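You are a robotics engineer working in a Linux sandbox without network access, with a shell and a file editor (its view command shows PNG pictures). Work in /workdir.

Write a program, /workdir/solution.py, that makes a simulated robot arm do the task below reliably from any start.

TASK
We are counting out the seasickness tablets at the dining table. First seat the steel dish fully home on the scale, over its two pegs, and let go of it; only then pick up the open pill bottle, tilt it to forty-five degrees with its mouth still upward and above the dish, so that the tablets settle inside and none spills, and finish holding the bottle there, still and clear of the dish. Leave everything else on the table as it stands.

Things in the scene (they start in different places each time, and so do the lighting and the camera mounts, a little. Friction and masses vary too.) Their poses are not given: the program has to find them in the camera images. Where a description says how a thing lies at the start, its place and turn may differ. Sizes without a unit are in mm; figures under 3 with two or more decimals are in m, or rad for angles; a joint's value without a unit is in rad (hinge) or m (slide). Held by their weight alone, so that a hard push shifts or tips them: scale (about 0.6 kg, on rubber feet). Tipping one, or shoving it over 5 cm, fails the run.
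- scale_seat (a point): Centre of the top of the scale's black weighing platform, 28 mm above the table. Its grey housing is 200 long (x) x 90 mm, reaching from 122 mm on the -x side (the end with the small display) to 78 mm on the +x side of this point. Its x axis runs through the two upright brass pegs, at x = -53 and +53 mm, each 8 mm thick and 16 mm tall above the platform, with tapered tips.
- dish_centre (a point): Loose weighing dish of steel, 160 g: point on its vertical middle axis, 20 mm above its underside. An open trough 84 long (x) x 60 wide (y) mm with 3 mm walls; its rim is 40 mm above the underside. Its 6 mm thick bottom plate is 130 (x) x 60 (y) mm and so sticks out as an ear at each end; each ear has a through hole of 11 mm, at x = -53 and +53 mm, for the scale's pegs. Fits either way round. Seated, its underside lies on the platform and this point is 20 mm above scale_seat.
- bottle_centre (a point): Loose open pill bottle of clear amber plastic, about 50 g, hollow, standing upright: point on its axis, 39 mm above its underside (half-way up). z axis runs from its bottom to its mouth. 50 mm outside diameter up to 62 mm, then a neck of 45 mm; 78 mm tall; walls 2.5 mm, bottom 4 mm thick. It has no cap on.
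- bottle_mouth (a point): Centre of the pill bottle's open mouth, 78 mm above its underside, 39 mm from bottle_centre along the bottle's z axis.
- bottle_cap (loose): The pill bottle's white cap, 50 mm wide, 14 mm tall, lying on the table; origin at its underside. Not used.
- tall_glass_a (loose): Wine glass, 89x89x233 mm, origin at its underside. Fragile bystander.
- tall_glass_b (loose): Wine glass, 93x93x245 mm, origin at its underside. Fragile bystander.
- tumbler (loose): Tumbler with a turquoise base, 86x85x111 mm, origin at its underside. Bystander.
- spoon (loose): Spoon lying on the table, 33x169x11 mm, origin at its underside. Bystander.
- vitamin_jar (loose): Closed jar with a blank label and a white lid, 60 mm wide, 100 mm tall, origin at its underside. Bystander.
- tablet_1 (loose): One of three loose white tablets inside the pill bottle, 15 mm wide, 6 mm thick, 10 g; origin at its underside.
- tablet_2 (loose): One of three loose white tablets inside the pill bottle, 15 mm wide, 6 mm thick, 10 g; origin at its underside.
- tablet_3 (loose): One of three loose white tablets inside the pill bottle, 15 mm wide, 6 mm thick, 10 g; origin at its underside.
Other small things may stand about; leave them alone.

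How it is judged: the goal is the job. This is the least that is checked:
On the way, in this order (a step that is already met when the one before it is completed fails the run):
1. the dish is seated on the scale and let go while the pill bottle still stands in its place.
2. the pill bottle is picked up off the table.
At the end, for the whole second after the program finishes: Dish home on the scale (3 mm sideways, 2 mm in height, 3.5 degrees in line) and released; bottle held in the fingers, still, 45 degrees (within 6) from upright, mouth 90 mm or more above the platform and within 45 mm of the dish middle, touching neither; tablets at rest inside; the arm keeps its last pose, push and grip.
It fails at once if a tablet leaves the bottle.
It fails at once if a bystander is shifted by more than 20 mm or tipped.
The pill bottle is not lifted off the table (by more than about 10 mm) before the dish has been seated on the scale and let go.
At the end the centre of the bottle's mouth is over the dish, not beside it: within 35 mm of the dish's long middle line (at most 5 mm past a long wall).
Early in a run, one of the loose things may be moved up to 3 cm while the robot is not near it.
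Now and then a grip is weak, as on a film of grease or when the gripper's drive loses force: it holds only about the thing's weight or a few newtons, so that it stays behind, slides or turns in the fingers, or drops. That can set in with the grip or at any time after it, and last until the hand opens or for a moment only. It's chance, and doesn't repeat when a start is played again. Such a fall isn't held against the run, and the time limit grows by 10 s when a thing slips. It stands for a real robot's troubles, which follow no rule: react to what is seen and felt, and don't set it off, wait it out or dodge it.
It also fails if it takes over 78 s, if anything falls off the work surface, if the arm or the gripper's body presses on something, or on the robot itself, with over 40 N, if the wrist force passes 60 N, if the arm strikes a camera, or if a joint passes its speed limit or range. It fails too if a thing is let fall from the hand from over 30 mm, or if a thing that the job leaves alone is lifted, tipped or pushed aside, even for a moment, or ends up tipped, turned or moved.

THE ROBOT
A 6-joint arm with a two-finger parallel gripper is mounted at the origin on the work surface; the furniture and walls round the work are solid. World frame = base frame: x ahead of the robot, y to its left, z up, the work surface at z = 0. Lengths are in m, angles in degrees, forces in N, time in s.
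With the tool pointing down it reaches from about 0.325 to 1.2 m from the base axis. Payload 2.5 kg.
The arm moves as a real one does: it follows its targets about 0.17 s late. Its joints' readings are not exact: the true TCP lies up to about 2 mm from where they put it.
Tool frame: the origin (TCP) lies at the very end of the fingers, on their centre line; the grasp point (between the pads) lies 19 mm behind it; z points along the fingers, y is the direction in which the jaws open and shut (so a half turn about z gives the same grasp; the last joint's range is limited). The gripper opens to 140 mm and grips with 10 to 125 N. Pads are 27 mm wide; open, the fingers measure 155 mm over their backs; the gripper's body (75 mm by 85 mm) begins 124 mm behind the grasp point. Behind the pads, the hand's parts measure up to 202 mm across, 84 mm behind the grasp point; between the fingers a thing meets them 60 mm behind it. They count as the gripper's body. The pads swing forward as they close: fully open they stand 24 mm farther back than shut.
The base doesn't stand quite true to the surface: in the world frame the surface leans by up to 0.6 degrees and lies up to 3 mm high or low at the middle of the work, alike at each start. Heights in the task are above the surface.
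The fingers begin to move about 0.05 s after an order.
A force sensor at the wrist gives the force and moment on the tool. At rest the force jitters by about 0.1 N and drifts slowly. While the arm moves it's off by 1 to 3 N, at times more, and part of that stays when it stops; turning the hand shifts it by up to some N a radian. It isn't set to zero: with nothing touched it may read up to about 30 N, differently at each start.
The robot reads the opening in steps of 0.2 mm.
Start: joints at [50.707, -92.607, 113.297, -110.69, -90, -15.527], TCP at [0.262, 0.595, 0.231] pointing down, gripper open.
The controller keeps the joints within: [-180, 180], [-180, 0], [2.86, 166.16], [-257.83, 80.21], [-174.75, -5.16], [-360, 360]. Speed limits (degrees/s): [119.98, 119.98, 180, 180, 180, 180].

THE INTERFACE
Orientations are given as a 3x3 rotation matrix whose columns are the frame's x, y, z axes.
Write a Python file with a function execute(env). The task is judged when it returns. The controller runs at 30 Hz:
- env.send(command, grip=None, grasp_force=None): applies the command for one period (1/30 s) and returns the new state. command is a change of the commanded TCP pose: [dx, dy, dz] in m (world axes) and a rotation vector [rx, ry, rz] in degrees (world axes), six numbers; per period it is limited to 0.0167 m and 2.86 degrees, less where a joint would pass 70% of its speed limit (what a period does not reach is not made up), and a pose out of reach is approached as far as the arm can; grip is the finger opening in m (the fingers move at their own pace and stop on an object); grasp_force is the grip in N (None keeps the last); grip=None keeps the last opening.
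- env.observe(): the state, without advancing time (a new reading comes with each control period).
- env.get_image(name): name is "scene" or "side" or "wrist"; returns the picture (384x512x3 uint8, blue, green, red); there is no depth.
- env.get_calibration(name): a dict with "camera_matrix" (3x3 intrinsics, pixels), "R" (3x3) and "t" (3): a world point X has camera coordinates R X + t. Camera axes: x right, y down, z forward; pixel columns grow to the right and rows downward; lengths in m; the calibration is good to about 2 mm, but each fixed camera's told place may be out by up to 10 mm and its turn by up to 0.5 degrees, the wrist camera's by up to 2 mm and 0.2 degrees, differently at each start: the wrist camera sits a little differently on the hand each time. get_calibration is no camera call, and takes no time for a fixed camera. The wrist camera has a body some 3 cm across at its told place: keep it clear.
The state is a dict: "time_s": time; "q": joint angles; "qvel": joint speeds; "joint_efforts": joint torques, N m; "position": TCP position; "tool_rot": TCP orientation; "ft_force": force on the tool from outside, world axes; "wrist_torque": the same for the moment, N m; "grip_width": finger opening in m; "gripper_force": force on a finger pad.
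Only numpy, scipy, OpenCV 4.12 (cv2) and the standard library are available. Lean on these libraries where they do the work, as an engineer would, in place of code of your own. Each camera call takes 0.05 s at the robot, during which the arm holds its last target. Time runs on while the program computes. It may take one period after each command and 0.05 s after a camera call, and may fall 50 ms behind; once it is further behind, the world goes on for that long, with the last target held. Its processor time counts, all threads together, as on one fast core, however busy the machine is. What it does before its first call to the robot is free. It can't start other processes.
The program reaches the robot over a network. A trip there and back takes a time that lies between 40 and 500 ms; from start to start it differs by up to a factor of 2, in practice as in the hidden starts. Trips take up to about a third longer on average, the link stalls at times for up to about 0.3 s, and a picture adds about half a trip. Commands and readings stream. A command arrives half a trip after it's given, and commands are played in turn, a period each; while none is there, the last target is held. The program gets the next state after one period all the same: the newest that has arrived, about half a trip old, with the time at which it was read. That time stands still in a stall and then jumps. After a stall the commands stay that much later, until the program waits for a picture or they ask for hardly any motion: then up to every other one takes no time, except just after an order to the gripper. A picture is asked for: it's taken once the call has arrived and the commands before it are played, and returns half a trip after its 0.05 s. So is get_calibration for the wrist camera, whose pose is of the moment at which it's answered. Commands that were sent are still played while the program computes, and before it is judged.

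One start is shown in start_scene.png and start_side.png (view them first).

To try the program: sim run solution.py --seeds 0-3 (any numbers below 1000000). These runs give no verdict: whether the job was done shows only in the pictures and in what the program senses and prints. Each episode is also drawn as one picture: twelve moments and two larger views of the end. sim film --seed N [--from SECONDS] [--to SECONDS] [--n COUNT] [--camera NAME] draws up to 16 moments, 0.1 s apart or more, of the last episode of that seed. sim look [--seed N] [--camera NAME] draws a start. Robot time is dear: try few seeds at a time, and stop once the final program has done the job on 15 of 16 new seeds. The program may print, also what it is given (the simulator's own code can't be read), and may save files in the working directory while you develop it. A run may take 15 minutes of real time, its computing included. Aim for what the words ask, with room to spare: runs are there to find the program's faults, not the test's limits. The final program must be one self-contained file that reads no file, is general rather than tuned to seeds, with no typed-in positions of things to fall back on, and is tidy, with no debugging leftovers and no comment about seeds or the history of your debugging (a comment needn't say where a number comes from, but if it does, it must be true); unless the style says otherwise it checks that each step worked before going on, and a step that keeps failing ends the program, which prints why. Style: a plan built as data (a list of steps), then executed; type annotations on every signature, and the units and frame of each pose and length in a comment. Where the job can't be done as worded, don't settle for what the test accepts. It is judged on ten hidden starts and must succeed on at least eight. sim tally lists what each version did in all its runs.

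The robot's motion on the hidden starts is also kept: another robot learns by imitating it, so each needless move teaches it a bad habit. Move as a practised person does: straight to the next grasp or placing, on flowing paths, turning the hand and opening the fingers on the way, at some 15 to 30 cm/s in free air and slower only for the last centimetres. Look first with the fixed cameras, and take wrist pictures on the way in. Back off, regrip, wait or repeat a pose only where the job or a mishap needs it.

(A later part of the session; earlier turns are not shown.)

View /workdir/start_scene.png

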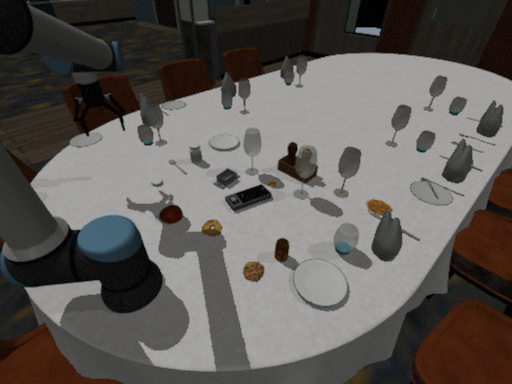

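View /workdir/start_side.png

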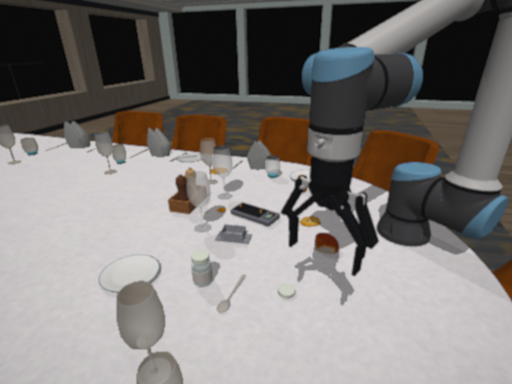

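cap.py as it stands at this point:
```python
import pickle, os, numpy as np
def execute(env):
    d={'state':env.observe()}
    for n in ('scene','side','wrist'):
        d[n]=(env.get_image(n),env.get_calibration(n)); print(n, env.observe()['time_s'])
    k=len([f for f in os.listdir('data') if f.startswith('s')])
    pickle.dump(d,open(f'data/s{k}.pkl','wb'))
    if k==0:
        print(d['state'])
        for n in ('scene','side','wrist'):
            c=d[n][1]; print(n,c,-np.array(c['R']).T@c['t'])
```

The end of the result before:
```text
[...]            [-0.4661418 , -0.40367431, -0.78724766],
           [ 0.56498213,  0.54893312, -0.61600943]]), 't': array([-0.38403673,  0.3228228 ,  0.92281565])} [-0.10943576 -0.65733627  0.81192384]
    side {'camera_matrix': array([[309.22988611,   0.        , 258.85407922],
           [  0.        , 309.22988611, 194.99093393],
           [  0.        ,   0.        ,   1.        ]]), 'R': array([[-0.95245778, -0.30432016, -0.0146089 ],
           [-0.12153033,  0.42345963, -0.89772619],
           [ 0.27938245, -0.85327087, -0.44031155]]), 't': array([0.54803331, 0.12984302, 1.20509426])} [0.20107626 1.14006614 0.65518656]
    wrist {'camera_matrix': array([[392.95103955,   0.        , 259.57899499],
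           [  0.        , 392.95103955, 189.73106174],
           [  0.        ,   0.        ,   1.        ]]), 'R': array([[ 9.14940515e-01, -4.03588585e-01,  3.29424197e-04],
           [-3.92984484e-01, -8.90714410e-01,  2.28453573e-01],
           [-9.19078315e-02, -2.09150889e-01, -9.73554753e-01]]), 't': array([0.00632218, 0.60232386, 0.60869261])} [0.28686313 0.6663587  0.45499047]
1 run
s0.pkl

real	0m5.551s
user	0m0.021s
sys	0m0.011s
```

```bash
cd /workdir; sim run cap.py --seeds 1-15 | grep -c ran; ls data; cat > viz.py <<'E'
import pickle,cv2,numpy as np,sys
def top(img,c,z=0,x0=0.2,x1=1.0,y0=-0.5,y1=0.6,s=500):
    K,R,t=[np.array(c[k]) for k in('camera_matrix','R','t')]
    A=np.array([[0,-1/s,x1],[-1/s,0,y1],[0,0,1]])
    H=K@np.c_[R[:,0],R[:,1],R[:,2]*z+t]@A
    return cv2.warpPerspective(img,H,(int((y1-y0)*s),int((x1-x0)*s)),flags=cv2.WARP_INVERSE_MAP|cv2.INTER_CUBIC)
if __name__=='__main__':
  for n in('scene','side'):
    ims=[top(*pickle.load(open(f'data/s{k}.pkl','rb'))[n],s=450) for k in range(16)]
    cv2.imwrite(f'm_{n}.png',np.vstack([np.hstack(ims[i:i+4]) for i in range(0,16,4)]))
E
python3 viz.py
```

View /workdir/m_scene.png

View /workdir/m_side.png

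```text
15
s0.pkl
s1.pkl
s10.pkl
s11.pkl
s12.pkl
s13.pkl
s14.pkl
s15.pkl
s2.pkl
s3.pkl
s4.pkl
s5.pkl
s6.pkl
s7.pkl
s8.pkl
s9.pkl
```

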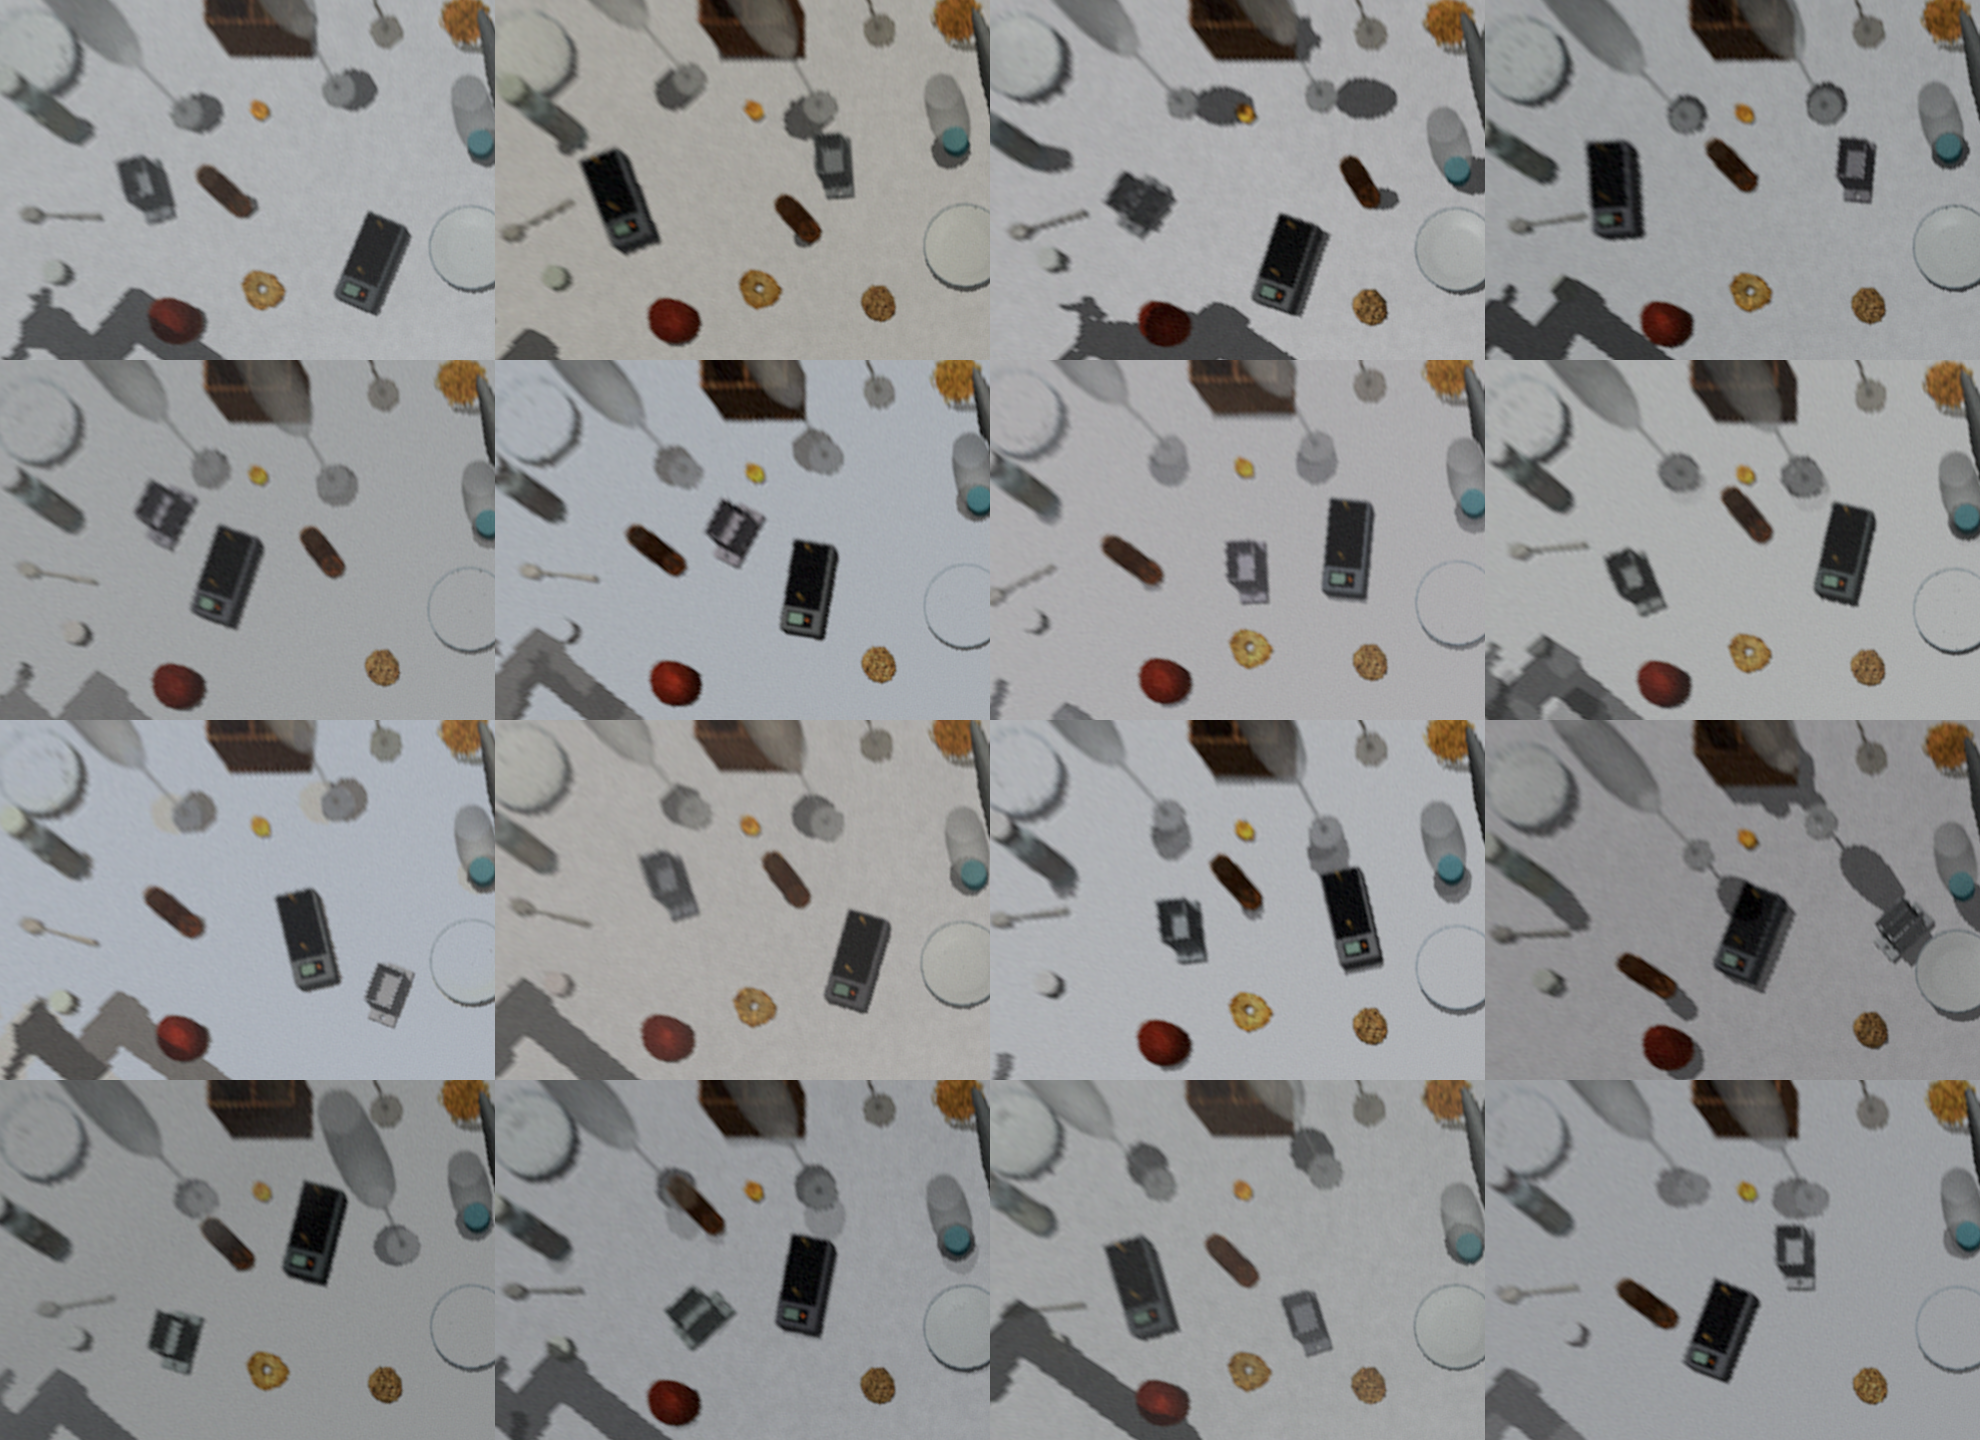

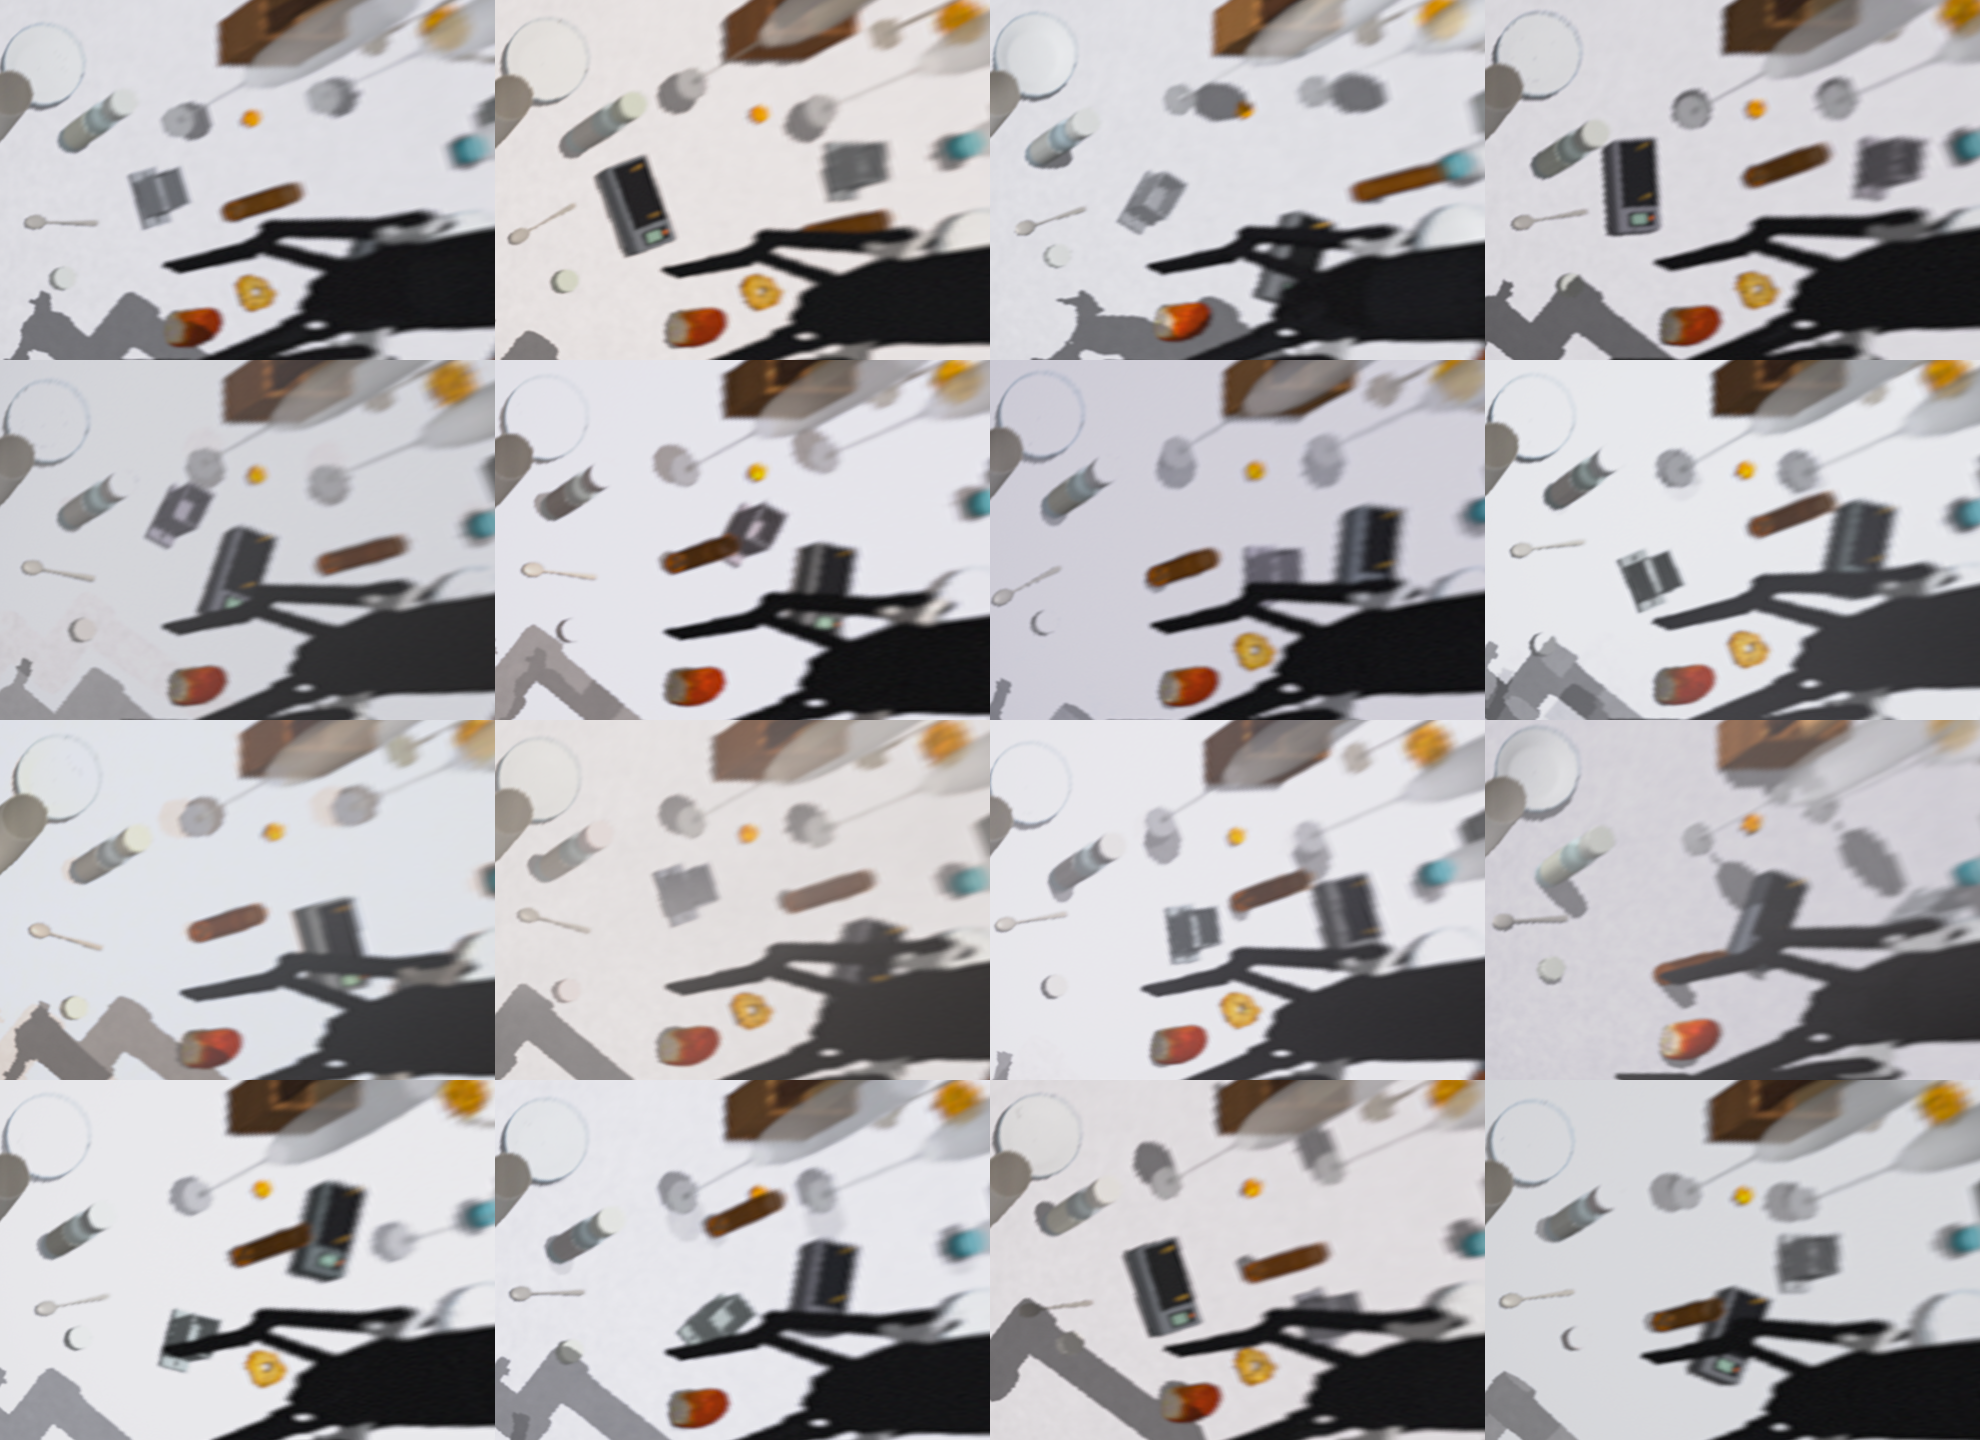

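```bash
cd /workdir; cat > cap2.py <<'E'
import pickle, numpy as np
from scipy.spatial.transform import Rotation as Ro
def down(yaw):
    c,s=np.cos(np.radians(yaw)),np.sin(np.radians(yaw)); return np.array([[c,s,0],[s,-c,0],[0,0,-1.]])
def execute(env):
    s=env.observe(); P=[s['position'].copy(),s['tool_rot'].copy()]; log=[]; pics=[]
    def mv(p,R,T,g=None):
        p0,R0=P; n=int(T*30); rv=Ro.from_matrix(R@R0.T).as_rotvec(degrees=True); u=np.linspace(0,1,n+1); u=u**3*(10-15*u+6*u*u)
        for k in range(n):
            d=u[k+1]-u[k]; log.append((p0+(p-p0)*u[k+1],env.send(np.r_[(p-p0)*d,rv*d],grip=g)))
        P[:]=np.array(p),R
        for k in range(12): log.append((P[0],env.send(np.zeros(6))))
    def pic():
        im=env.get_image('wrist'); pics.append((im,env.get_calibration('wrist'),env.observe(),tuple(P)))
    pic()
    mv(np.array([.57,.265,.13]),down(195),2.8,.09); pic()
    mv(np.array([.57,.265,.07]),down(195),.7); pic()
    mv(np.array([.545,.062,.15]),down(180),1.3); pic()
    mv(np.array([.44,-.23,.15]),down(160),1.6,.06); pic()
    mv(np.array([.44,-.23,.08]),down(160),.7); pic()
    mv(np.array([.44,-.23,.10]),down(90),1.6); pic()
    pickle.dump((log,pics),open('data/hover.pkl','wb'))
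E
sim run cap2.py --seeds 0-0; python3 -c "
import pickle,cv2,numpy as np
np.set_printoptions(precision=5,suppress=True,linewidth=150)
log,pics=pickle.load(open('data/hover.pkl','rb'))
for im,c,s,P in pics:
    R=s['tool_rot'];print(R.T@(-c['R'].T@c['t']-s['position']),(c['R']@R)[2],s['position']-P[0],s['ft_force'],s['q'].round(1),s['grip_width'])
for p,s in log[60:125:2]: print(round(s['time_s'],3),p-s['position'],s['ft_force'],s['grip_width'])
a=[p[0] for p in pics[1:]]
cv2.imwrite('m.png',cv2.resize(np.vstack([np.hstack(a[i:i+2]) for i in(0,2,4)]),None,fx=1.7,fy=1.7,interpolation=cv2.INTER_CUBIC))"
```

View /workdir/m.png

```text
seed 0: ran (13.87 s)
  peaks (forces smoothed over 0.04 s; joint_speed as a share of its limit): {'wrist_N': 1.24, 'joint_speed': 0.63}
seed 0 drawn, picture: /workdir/pics/film_17_0.png
1 run
[ 0.07545 -0.00599 -0.22379] [-0.22843  0.00015  0.97356] [-0.00001  0.00003  0.00001] [  3.93596   7.63781 -12.70615] [  50.7  -92.6  113.3 -110.7  -90.   -15.5] 0.13991900000000002
[ 0.07544 -0.00602 -0.22378] [-0.22844  0.00016  0.97356] [0.      0.00004 0.00002] [  1.47675   4.65429 -12.73966] [   8.9  -90.   122.1 -122.1  -90.  -186.1] 0.08999700000000001
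[ 0.07545 -0.00604 -0.22377] [-0.22842  0.00012  0.97356] [0.      0.00006 0.00004] [  1.67516   4.56713 -12.71818] [   8.9  -86.   125.4 -129.4  -90.  -186.1] 0.08999700000000001
[ 0.07544 -0.00602 -0.22378] [-0.22844  0.00018  0.97356] [0.      0.00004 0.00002] [  1.5035    5.23808 -12.65053] [ -12.   -99.4  128.2 -118.8  -90.  -192. ] 0.08999700000000001
[ 0.07544 -0.00602 -0.22378] [-0.22843  0.00016  0.97356] [0.00001 0.00005 0.00001] [  1.45102   5.8728  -12.62583] [ -48.1 -105.4  132.6 -117.3  -90.  -208.1] 0.059998
[ 0.07542 -0.006   -0.2238 ] [-0.22852  0.00019  0.97354] [-0.00004  0.00003  0.00002] [  1.50828   5.85478 -12.74418] [ -48.1 -100.5  137.4 -127.   -90.  -208.1] 0.059998
[ 0.07545 -0.00601 -0.22376] [-0.22844  0.00016  0.97356] [0.      0.00001 0.00004] [  2.99608   7.6557  -12.70584] [ -48.1 -102.   136.1 -124.1  -90.  -138.1] 0.059998
2.217 [ 0.04412 -0.04815 -0.01463] [  0.34693   4.64163 -12.18423] 0.08999700000000001
2.275 [ 0.04216 -0.04601 -0.01396] [  2.95057   6.14346 -12.12202] 0.08999700000000001
2.342 [ 0.03843 -0.04193 -0.01278] [  2.1355    6.2709  -12.69781] 0.08999700000000001
2.417 [ 0.03326 -0.03626 -0.01105] [  2.08086   5.40771 -12.70834] 0.08999700000000001
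2.483 [ 0.02928 -0.03189 -0.00971] [  1.16298   4.65959 -13.01931] 0.08999700000000001
2.542 [ 0.02621 -0.02854 -0.00874] [  0.09681   4.47594 -12.49264] 0.08999700000000001
2.617 [ 0.02117 -0.02304 -0.00703] [  1.67651   4.35237 -13.09776] 0.08999700000000001
2.683 [ 0.01719 -0.01871 -0.00572] [  1.72201   4.68706 -13.54402] 0.08999700000000001
2.75 [ 0.01347 -0.01463 -0.00444] [  2.46764   5.36022 -13.83494] 0.08999700000000001
2.817 [ 0.01001 -0.01085 -0.0033 ] [  2.08131   4.70509 -12.95634] 0.08999700000000001
2.875 [ 0.00736 -0.00796 -0.00241] [  2.10091   3.91575 -12.81683] 0.08999700000000001
2.95 [ 0.00443 -0.00481 -0.00147] [  2.26017   4.48394 -12.43301] 0.08999700000000001
3.017 [ 0.00258 -0.0028  -0.00081] [  1.466     3.46306 -12.21231] 0.08999700000000001
3.083 [ 0.00137 -0.00149 -0.00044] [  2.19407   4.92661 -12.55406] 0.08999700000000001
3.142 [ 0.00071 -0.00081 -0.00026] [  1.79988   4.44454 -12.77606] 0.08999700000000001
3.217 [ 0.00031 -0.00034 -0.0001 ] [  1.6615    4.29059 -12.58406] 0.08999700000000001
3.283 [ 0.00013 -0.00016 -0.00006] [  1.64538   4.50919 -12.68414] 0.08999700000000001
3.35 [ 0.00005 -0.0001  -0.00005] [  1.61197   4.48573 -12.60079] 0.08999700000000001
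3.642 [ 0.00001 -0.00003 -0.00006] [  1.54096   4.56814 -12.7359 ] 0.08999700000000001
3.7 [ 0.      -0.00003 -0.00141] [  1.52339   4.6418  -12.70345] 0.08999700000000001
3.775 [-0.00001 -0.00005 -0.00546] [  1.52095   4.57866 -12.54241] 0.08999700000000001
3.842 [-0.00006 -0.00005 -0.01215] [  1.71726   4.63094 -12.12033] 0.08999700000000001
3.908 [-0.00018 -0.00005 -0.01993] [  1.95918   4.67438 -12.13906] 0.08999700000000001
3.967 [-0.00023 -0.00008 -0.02728] [  1.45526   4.5536  -12.02941] 0.08999700000000001
4.033 [-0.00035 -0.0001  -0.03156] [  1.16692   4.8412  -11.32728] 0.08999700000000001
4.108 [-0.00027 -0.0001  -0.03063] [  2.07182   4.33424 -11.92282] 0.08999700000000001
4.175 [-0.00032 -0.00007 -0.02696] [  1.70779   3.63841 -12.44927] 0.08999700000000001
4.242 [-0.00015 -0.00005 -0.02017] [  1.92859   4.10303 -12.58863] 0.08999700000000001
4.3 [-0.00005 -0.00003 -0.01355] [  1.88671   4.27976 -12.96361] 0.08999700000000001
4.375 [ 0.00017 -0.00001 -0.0067 ] [  1.02553   5.20295 -13.60711] 0.08999700000000001
4.442 [ 0.00023  0.00002 -0.00317] [  1.6791    4.52954 -13.37332] 0.08999700000000001
4.5 [ 0.00019  0.00002 -0.00154] [  1.76801   4.61797 -13.17135] 0.08999700000000001
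4.575 [ 0.00009 -0.00001 -0.00063] [  1.66442   4.63744 -12.90429] 0.08999700000000001
```

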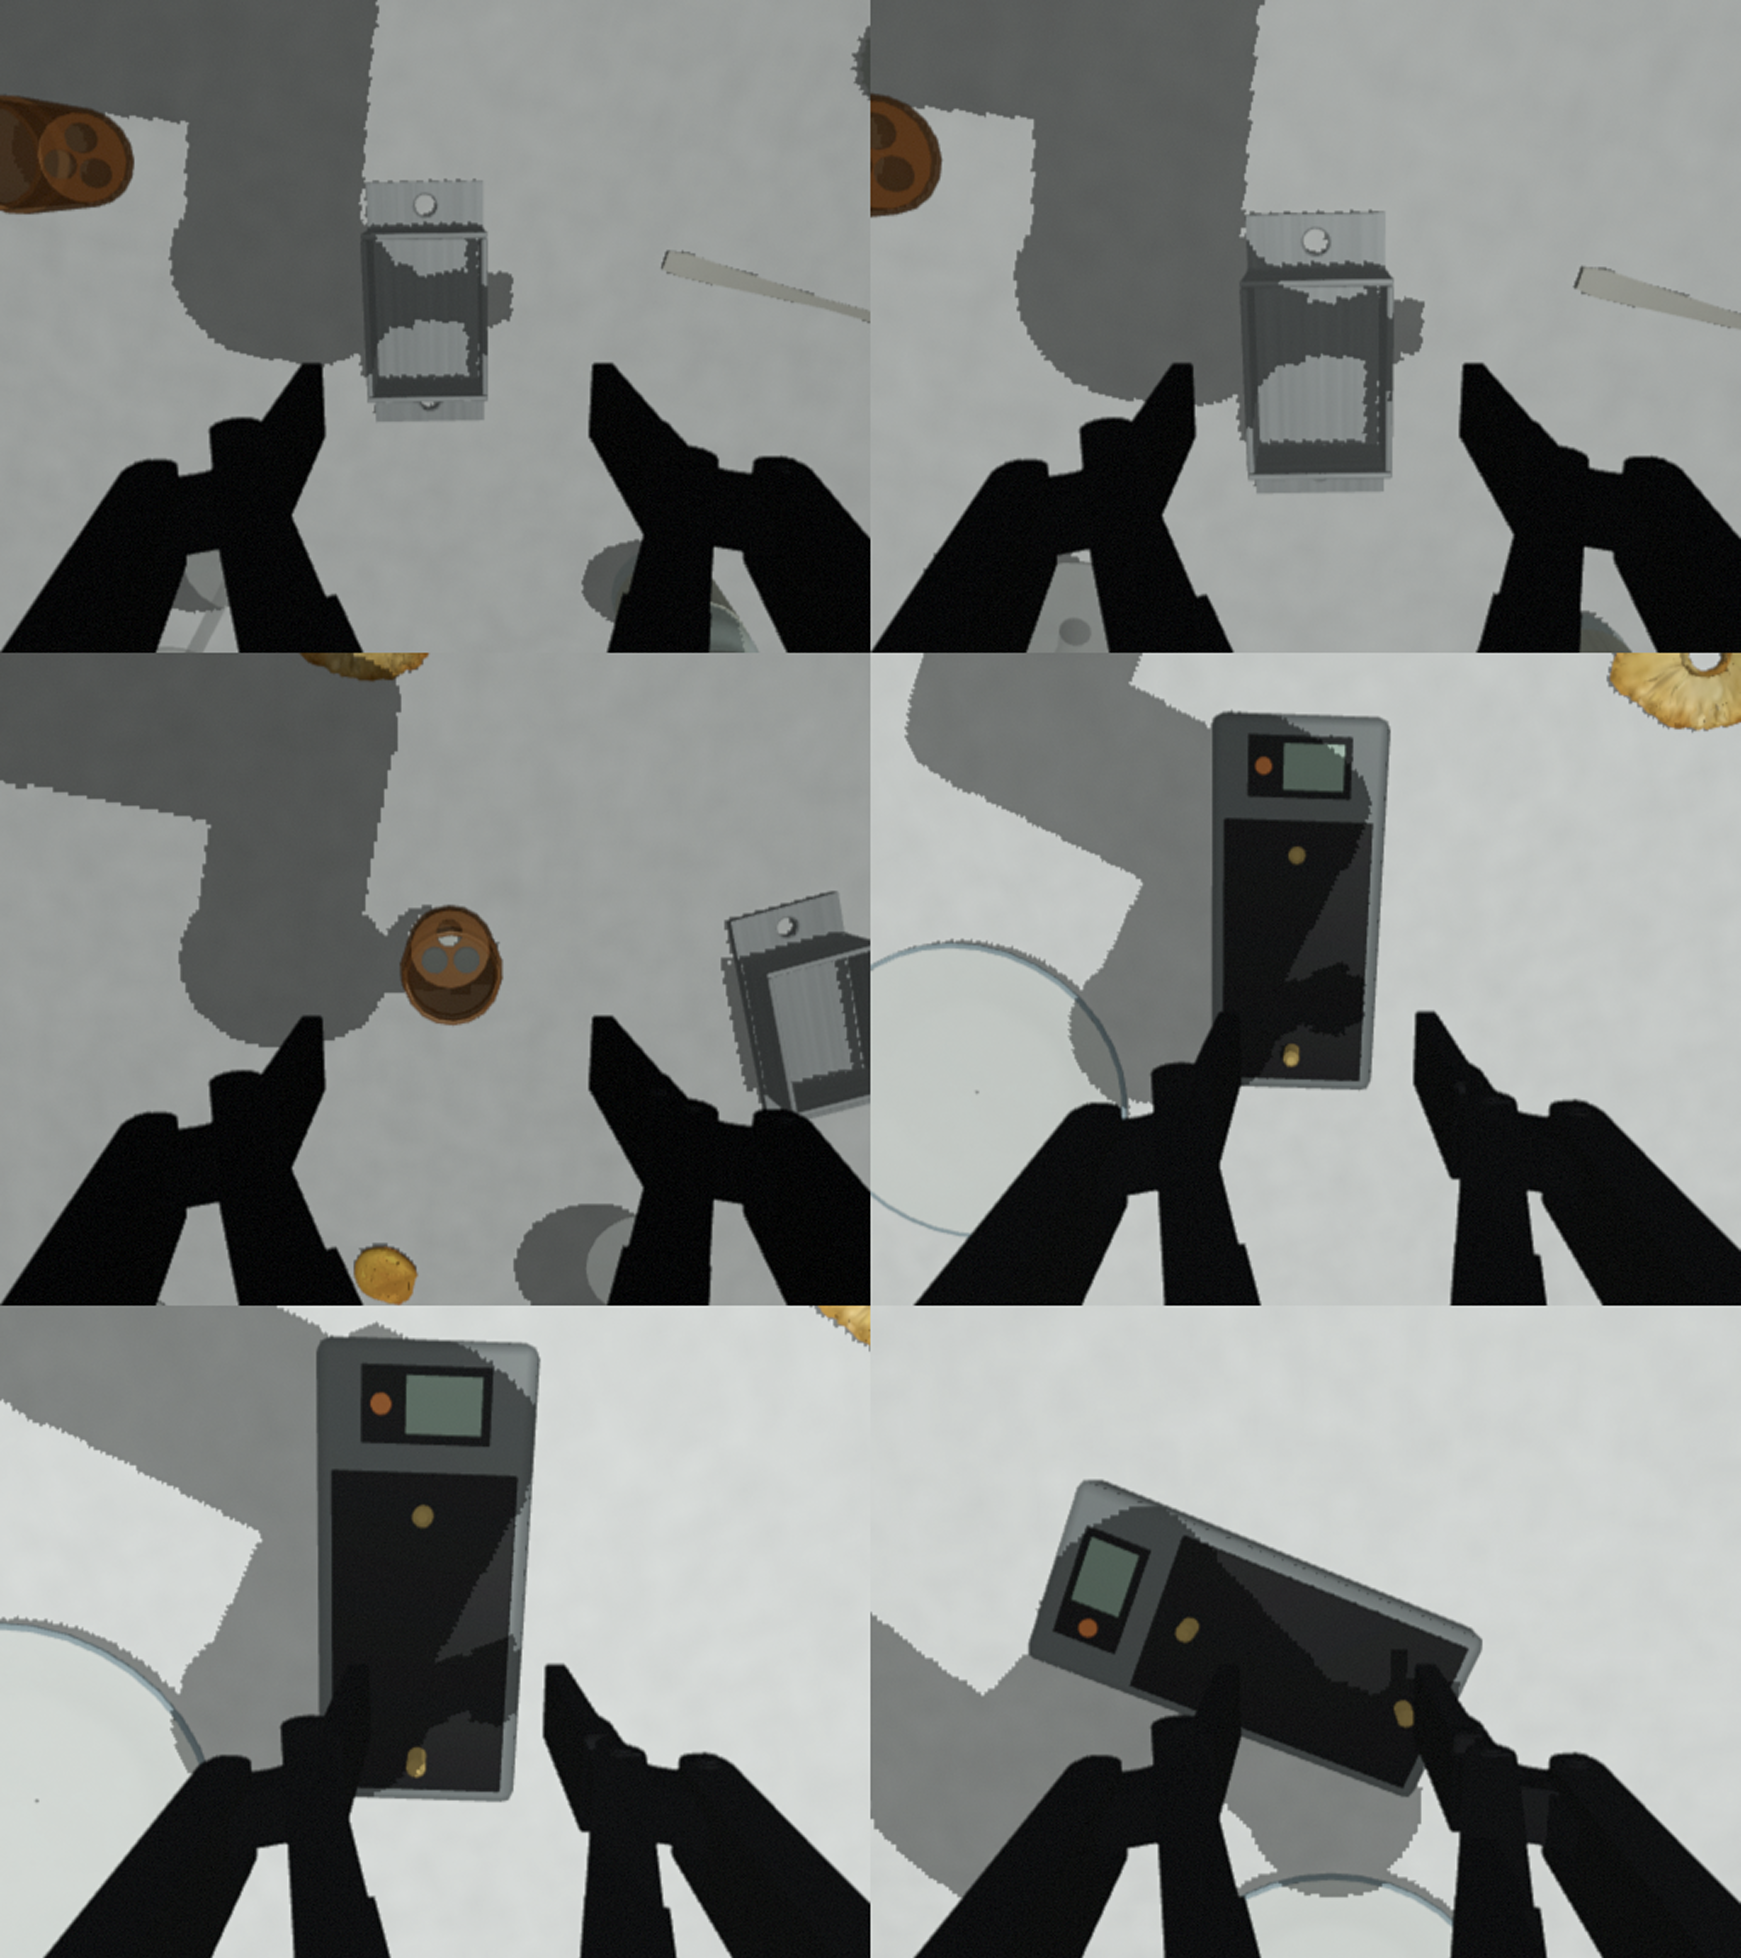

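```bash
cd /workdir; cat > meas.py <<'E'
import pickle,cv2,numpy as np
from scipy.optimize import least_squares
np.set_printoptions(precision=4,suppress=True,linewidth=150)
log,pics=pickle.load(open('data/hover.pkl','rb'))
def proj(c,X):
    p=(np.atleast_2d(X)@c['R'].T+c['t'])@c['camera_matrix'].T; return p[:,:2]/p[:,2:]
# corners read off the montage (1.7x)
off={4:(870.4,652.8),5:(0,1305.6),6:(870.4,1305.6)}
pts={'pl_a':[(1224,818),(331,1470),(1131,1685)],'pl_b':[(1373,823),(518,1476),(1184,1536)],'pl_c':[(1360,1081),(500,1792),(1468,1649)],
'bz_a':[(1249,734),(361,1363),(1053,1631)],'bz_b':[(1353,738),(494,1368),(1088,1527)],'bz_c':[(1351,799),(490,1446),(1150,1551)],'bz_d':[(1248,795),(361,1441),(1115,1653)],
'ds_a':[(1284,743),(406,1374),(1071,1601)],'ds_b':[(1345,745),(484,1377),(1093,1537)],'ds_c':[(1343,792),(481,1437),(1139,1555)],'ds_d':[(1283,790),(405,1434),(1117,1617)],
'btn':[(1263.5,765.5),(381,1403.5),(1088,1628)],'peg1':[(1297,855),(423,1516),(1187,1630)],'peg2':[(1291,1054),(417,1762),(1404,1713)]}
X={}
for k,v in pts.items():
    uv=[(np.array(p)+.5-off[i])/1.7-.5 for p,i in zip(v,(4,5,6))]
    r=least_squares(lambda x:np.concatenate([proj(pics[i][1],x)[0]-u for i,u in zip((4,5,6),uv)]),[.44,-.23,.02]);X[k]=r.x;print(k,r.x,np.abs(r.fun).max())
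o=(X['peg1']+X['peg2'])/2; e=X['peg2']-X['peg1']; print(np.linalg.norm(e)); e[2]=0;e/=np.linalg.norm(e); R=np.c_[e,np.cross([0,0,1],e),[0,0,1]];o[2]=0
for k in X: print(k,((X[k]-o)@R*1000).round(1))
ims=[]
for i in(4,5,6):
    c=pics[i][1]; s=4000
    A=np.c_[R[:,1]/s,R[:,0]/s,o+R@[-.135,-.06,.028]]; H=c['camera_matrix']@(c['R']@A+np.outer(c['t'],[0,0,1]))
    im=cv2.warpPerspective(pics[i][0],H,(480,900),flags=cv2.WARP_INVERSE_MAP|cv2.INTER_CUBIC); ims.append((255*(im/255)**.6).astype('uint8'))
cv2.imwrite('m.png',np.hstack(ims))
ims=[]
for k in range(16):
    d=pickle.load(open(f'data/s{k}.pkl','rb'));ims.append(cv2.resize(d['scene'][0][130:290,180:360],None,fx=2.7,fy=2.7,interpolation=cv2.INTER_CUBIC))
cv2.imwrite('m2.png',np.vstack([np.hstack(ims[i:i+4]) for i in range(0,16,4)]))
E
python3 meas.py
```

View /workdir/m.png

View /workdir/m2.png

```text
pl_a [ 0.3512 -0.2506  0.0306] 0.7696667047649441
pl_b [ 0.379  -0.1818  0.0335] 0.44613641403110194
pl_c [ 0.5045 -0.2323  0.0349] 1.275127448996244
bz_a [ 0.3187 -0.2244  0.0334] 0.8348547335450291
bz_b [ 0.3379 -0.1778  0.0341] 0.46387479581139246
bz_c [ 0.3643 -0.1883  0.0345] 0.6505218581230565
bz_d [ 0.345  -0.2352  0.0309] 0.7842706308575771
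ds_a [ 0.3288 -0.2099  0.0363] 0.590701928711745
ds_b [ 0.3395 -0.1823  0.0331] 0.5450161374439162
ds_c [ 0.3598 -0.1905  0.0345] 1.1960942714186444
ds_d [ 0.3488 -0.2177  0.0358] 1.219867801541426
btn [ 0.335  -0.2226  0.0348] 0.8242150899681349
peg1 [ 0.3802 -0.222   0.0414] 0.8322225764322866
peg2 [ 0.4759 -0.2606  0.0408] 0.8843135799369861
0.10314563829785622
pl_a [-67.8 -37.3  30.6]
pl_b [-67.8  36.9  33.5]
pl_c [67.5 36.9 34.9]
bz_a [-107.8  -25.1   33.4]
bz_b [-107.4   25.2   34.1]
bz_c [-78.9  25.3  34.5]
bz_d [-79.3 -25.4  30.9]
ds_a [-103.8   -8.    36.3]
ds_b [-104.2   21.6   33.1]
ds_c [-82.4  21.6  34.5]
ds_d [-82.4  -7.8  35.8]
btn [-93.3 -17.5  34.8]
peg1 [-51.6   0.   41.4]
peg2 [51.6 -0.  40.8]
```

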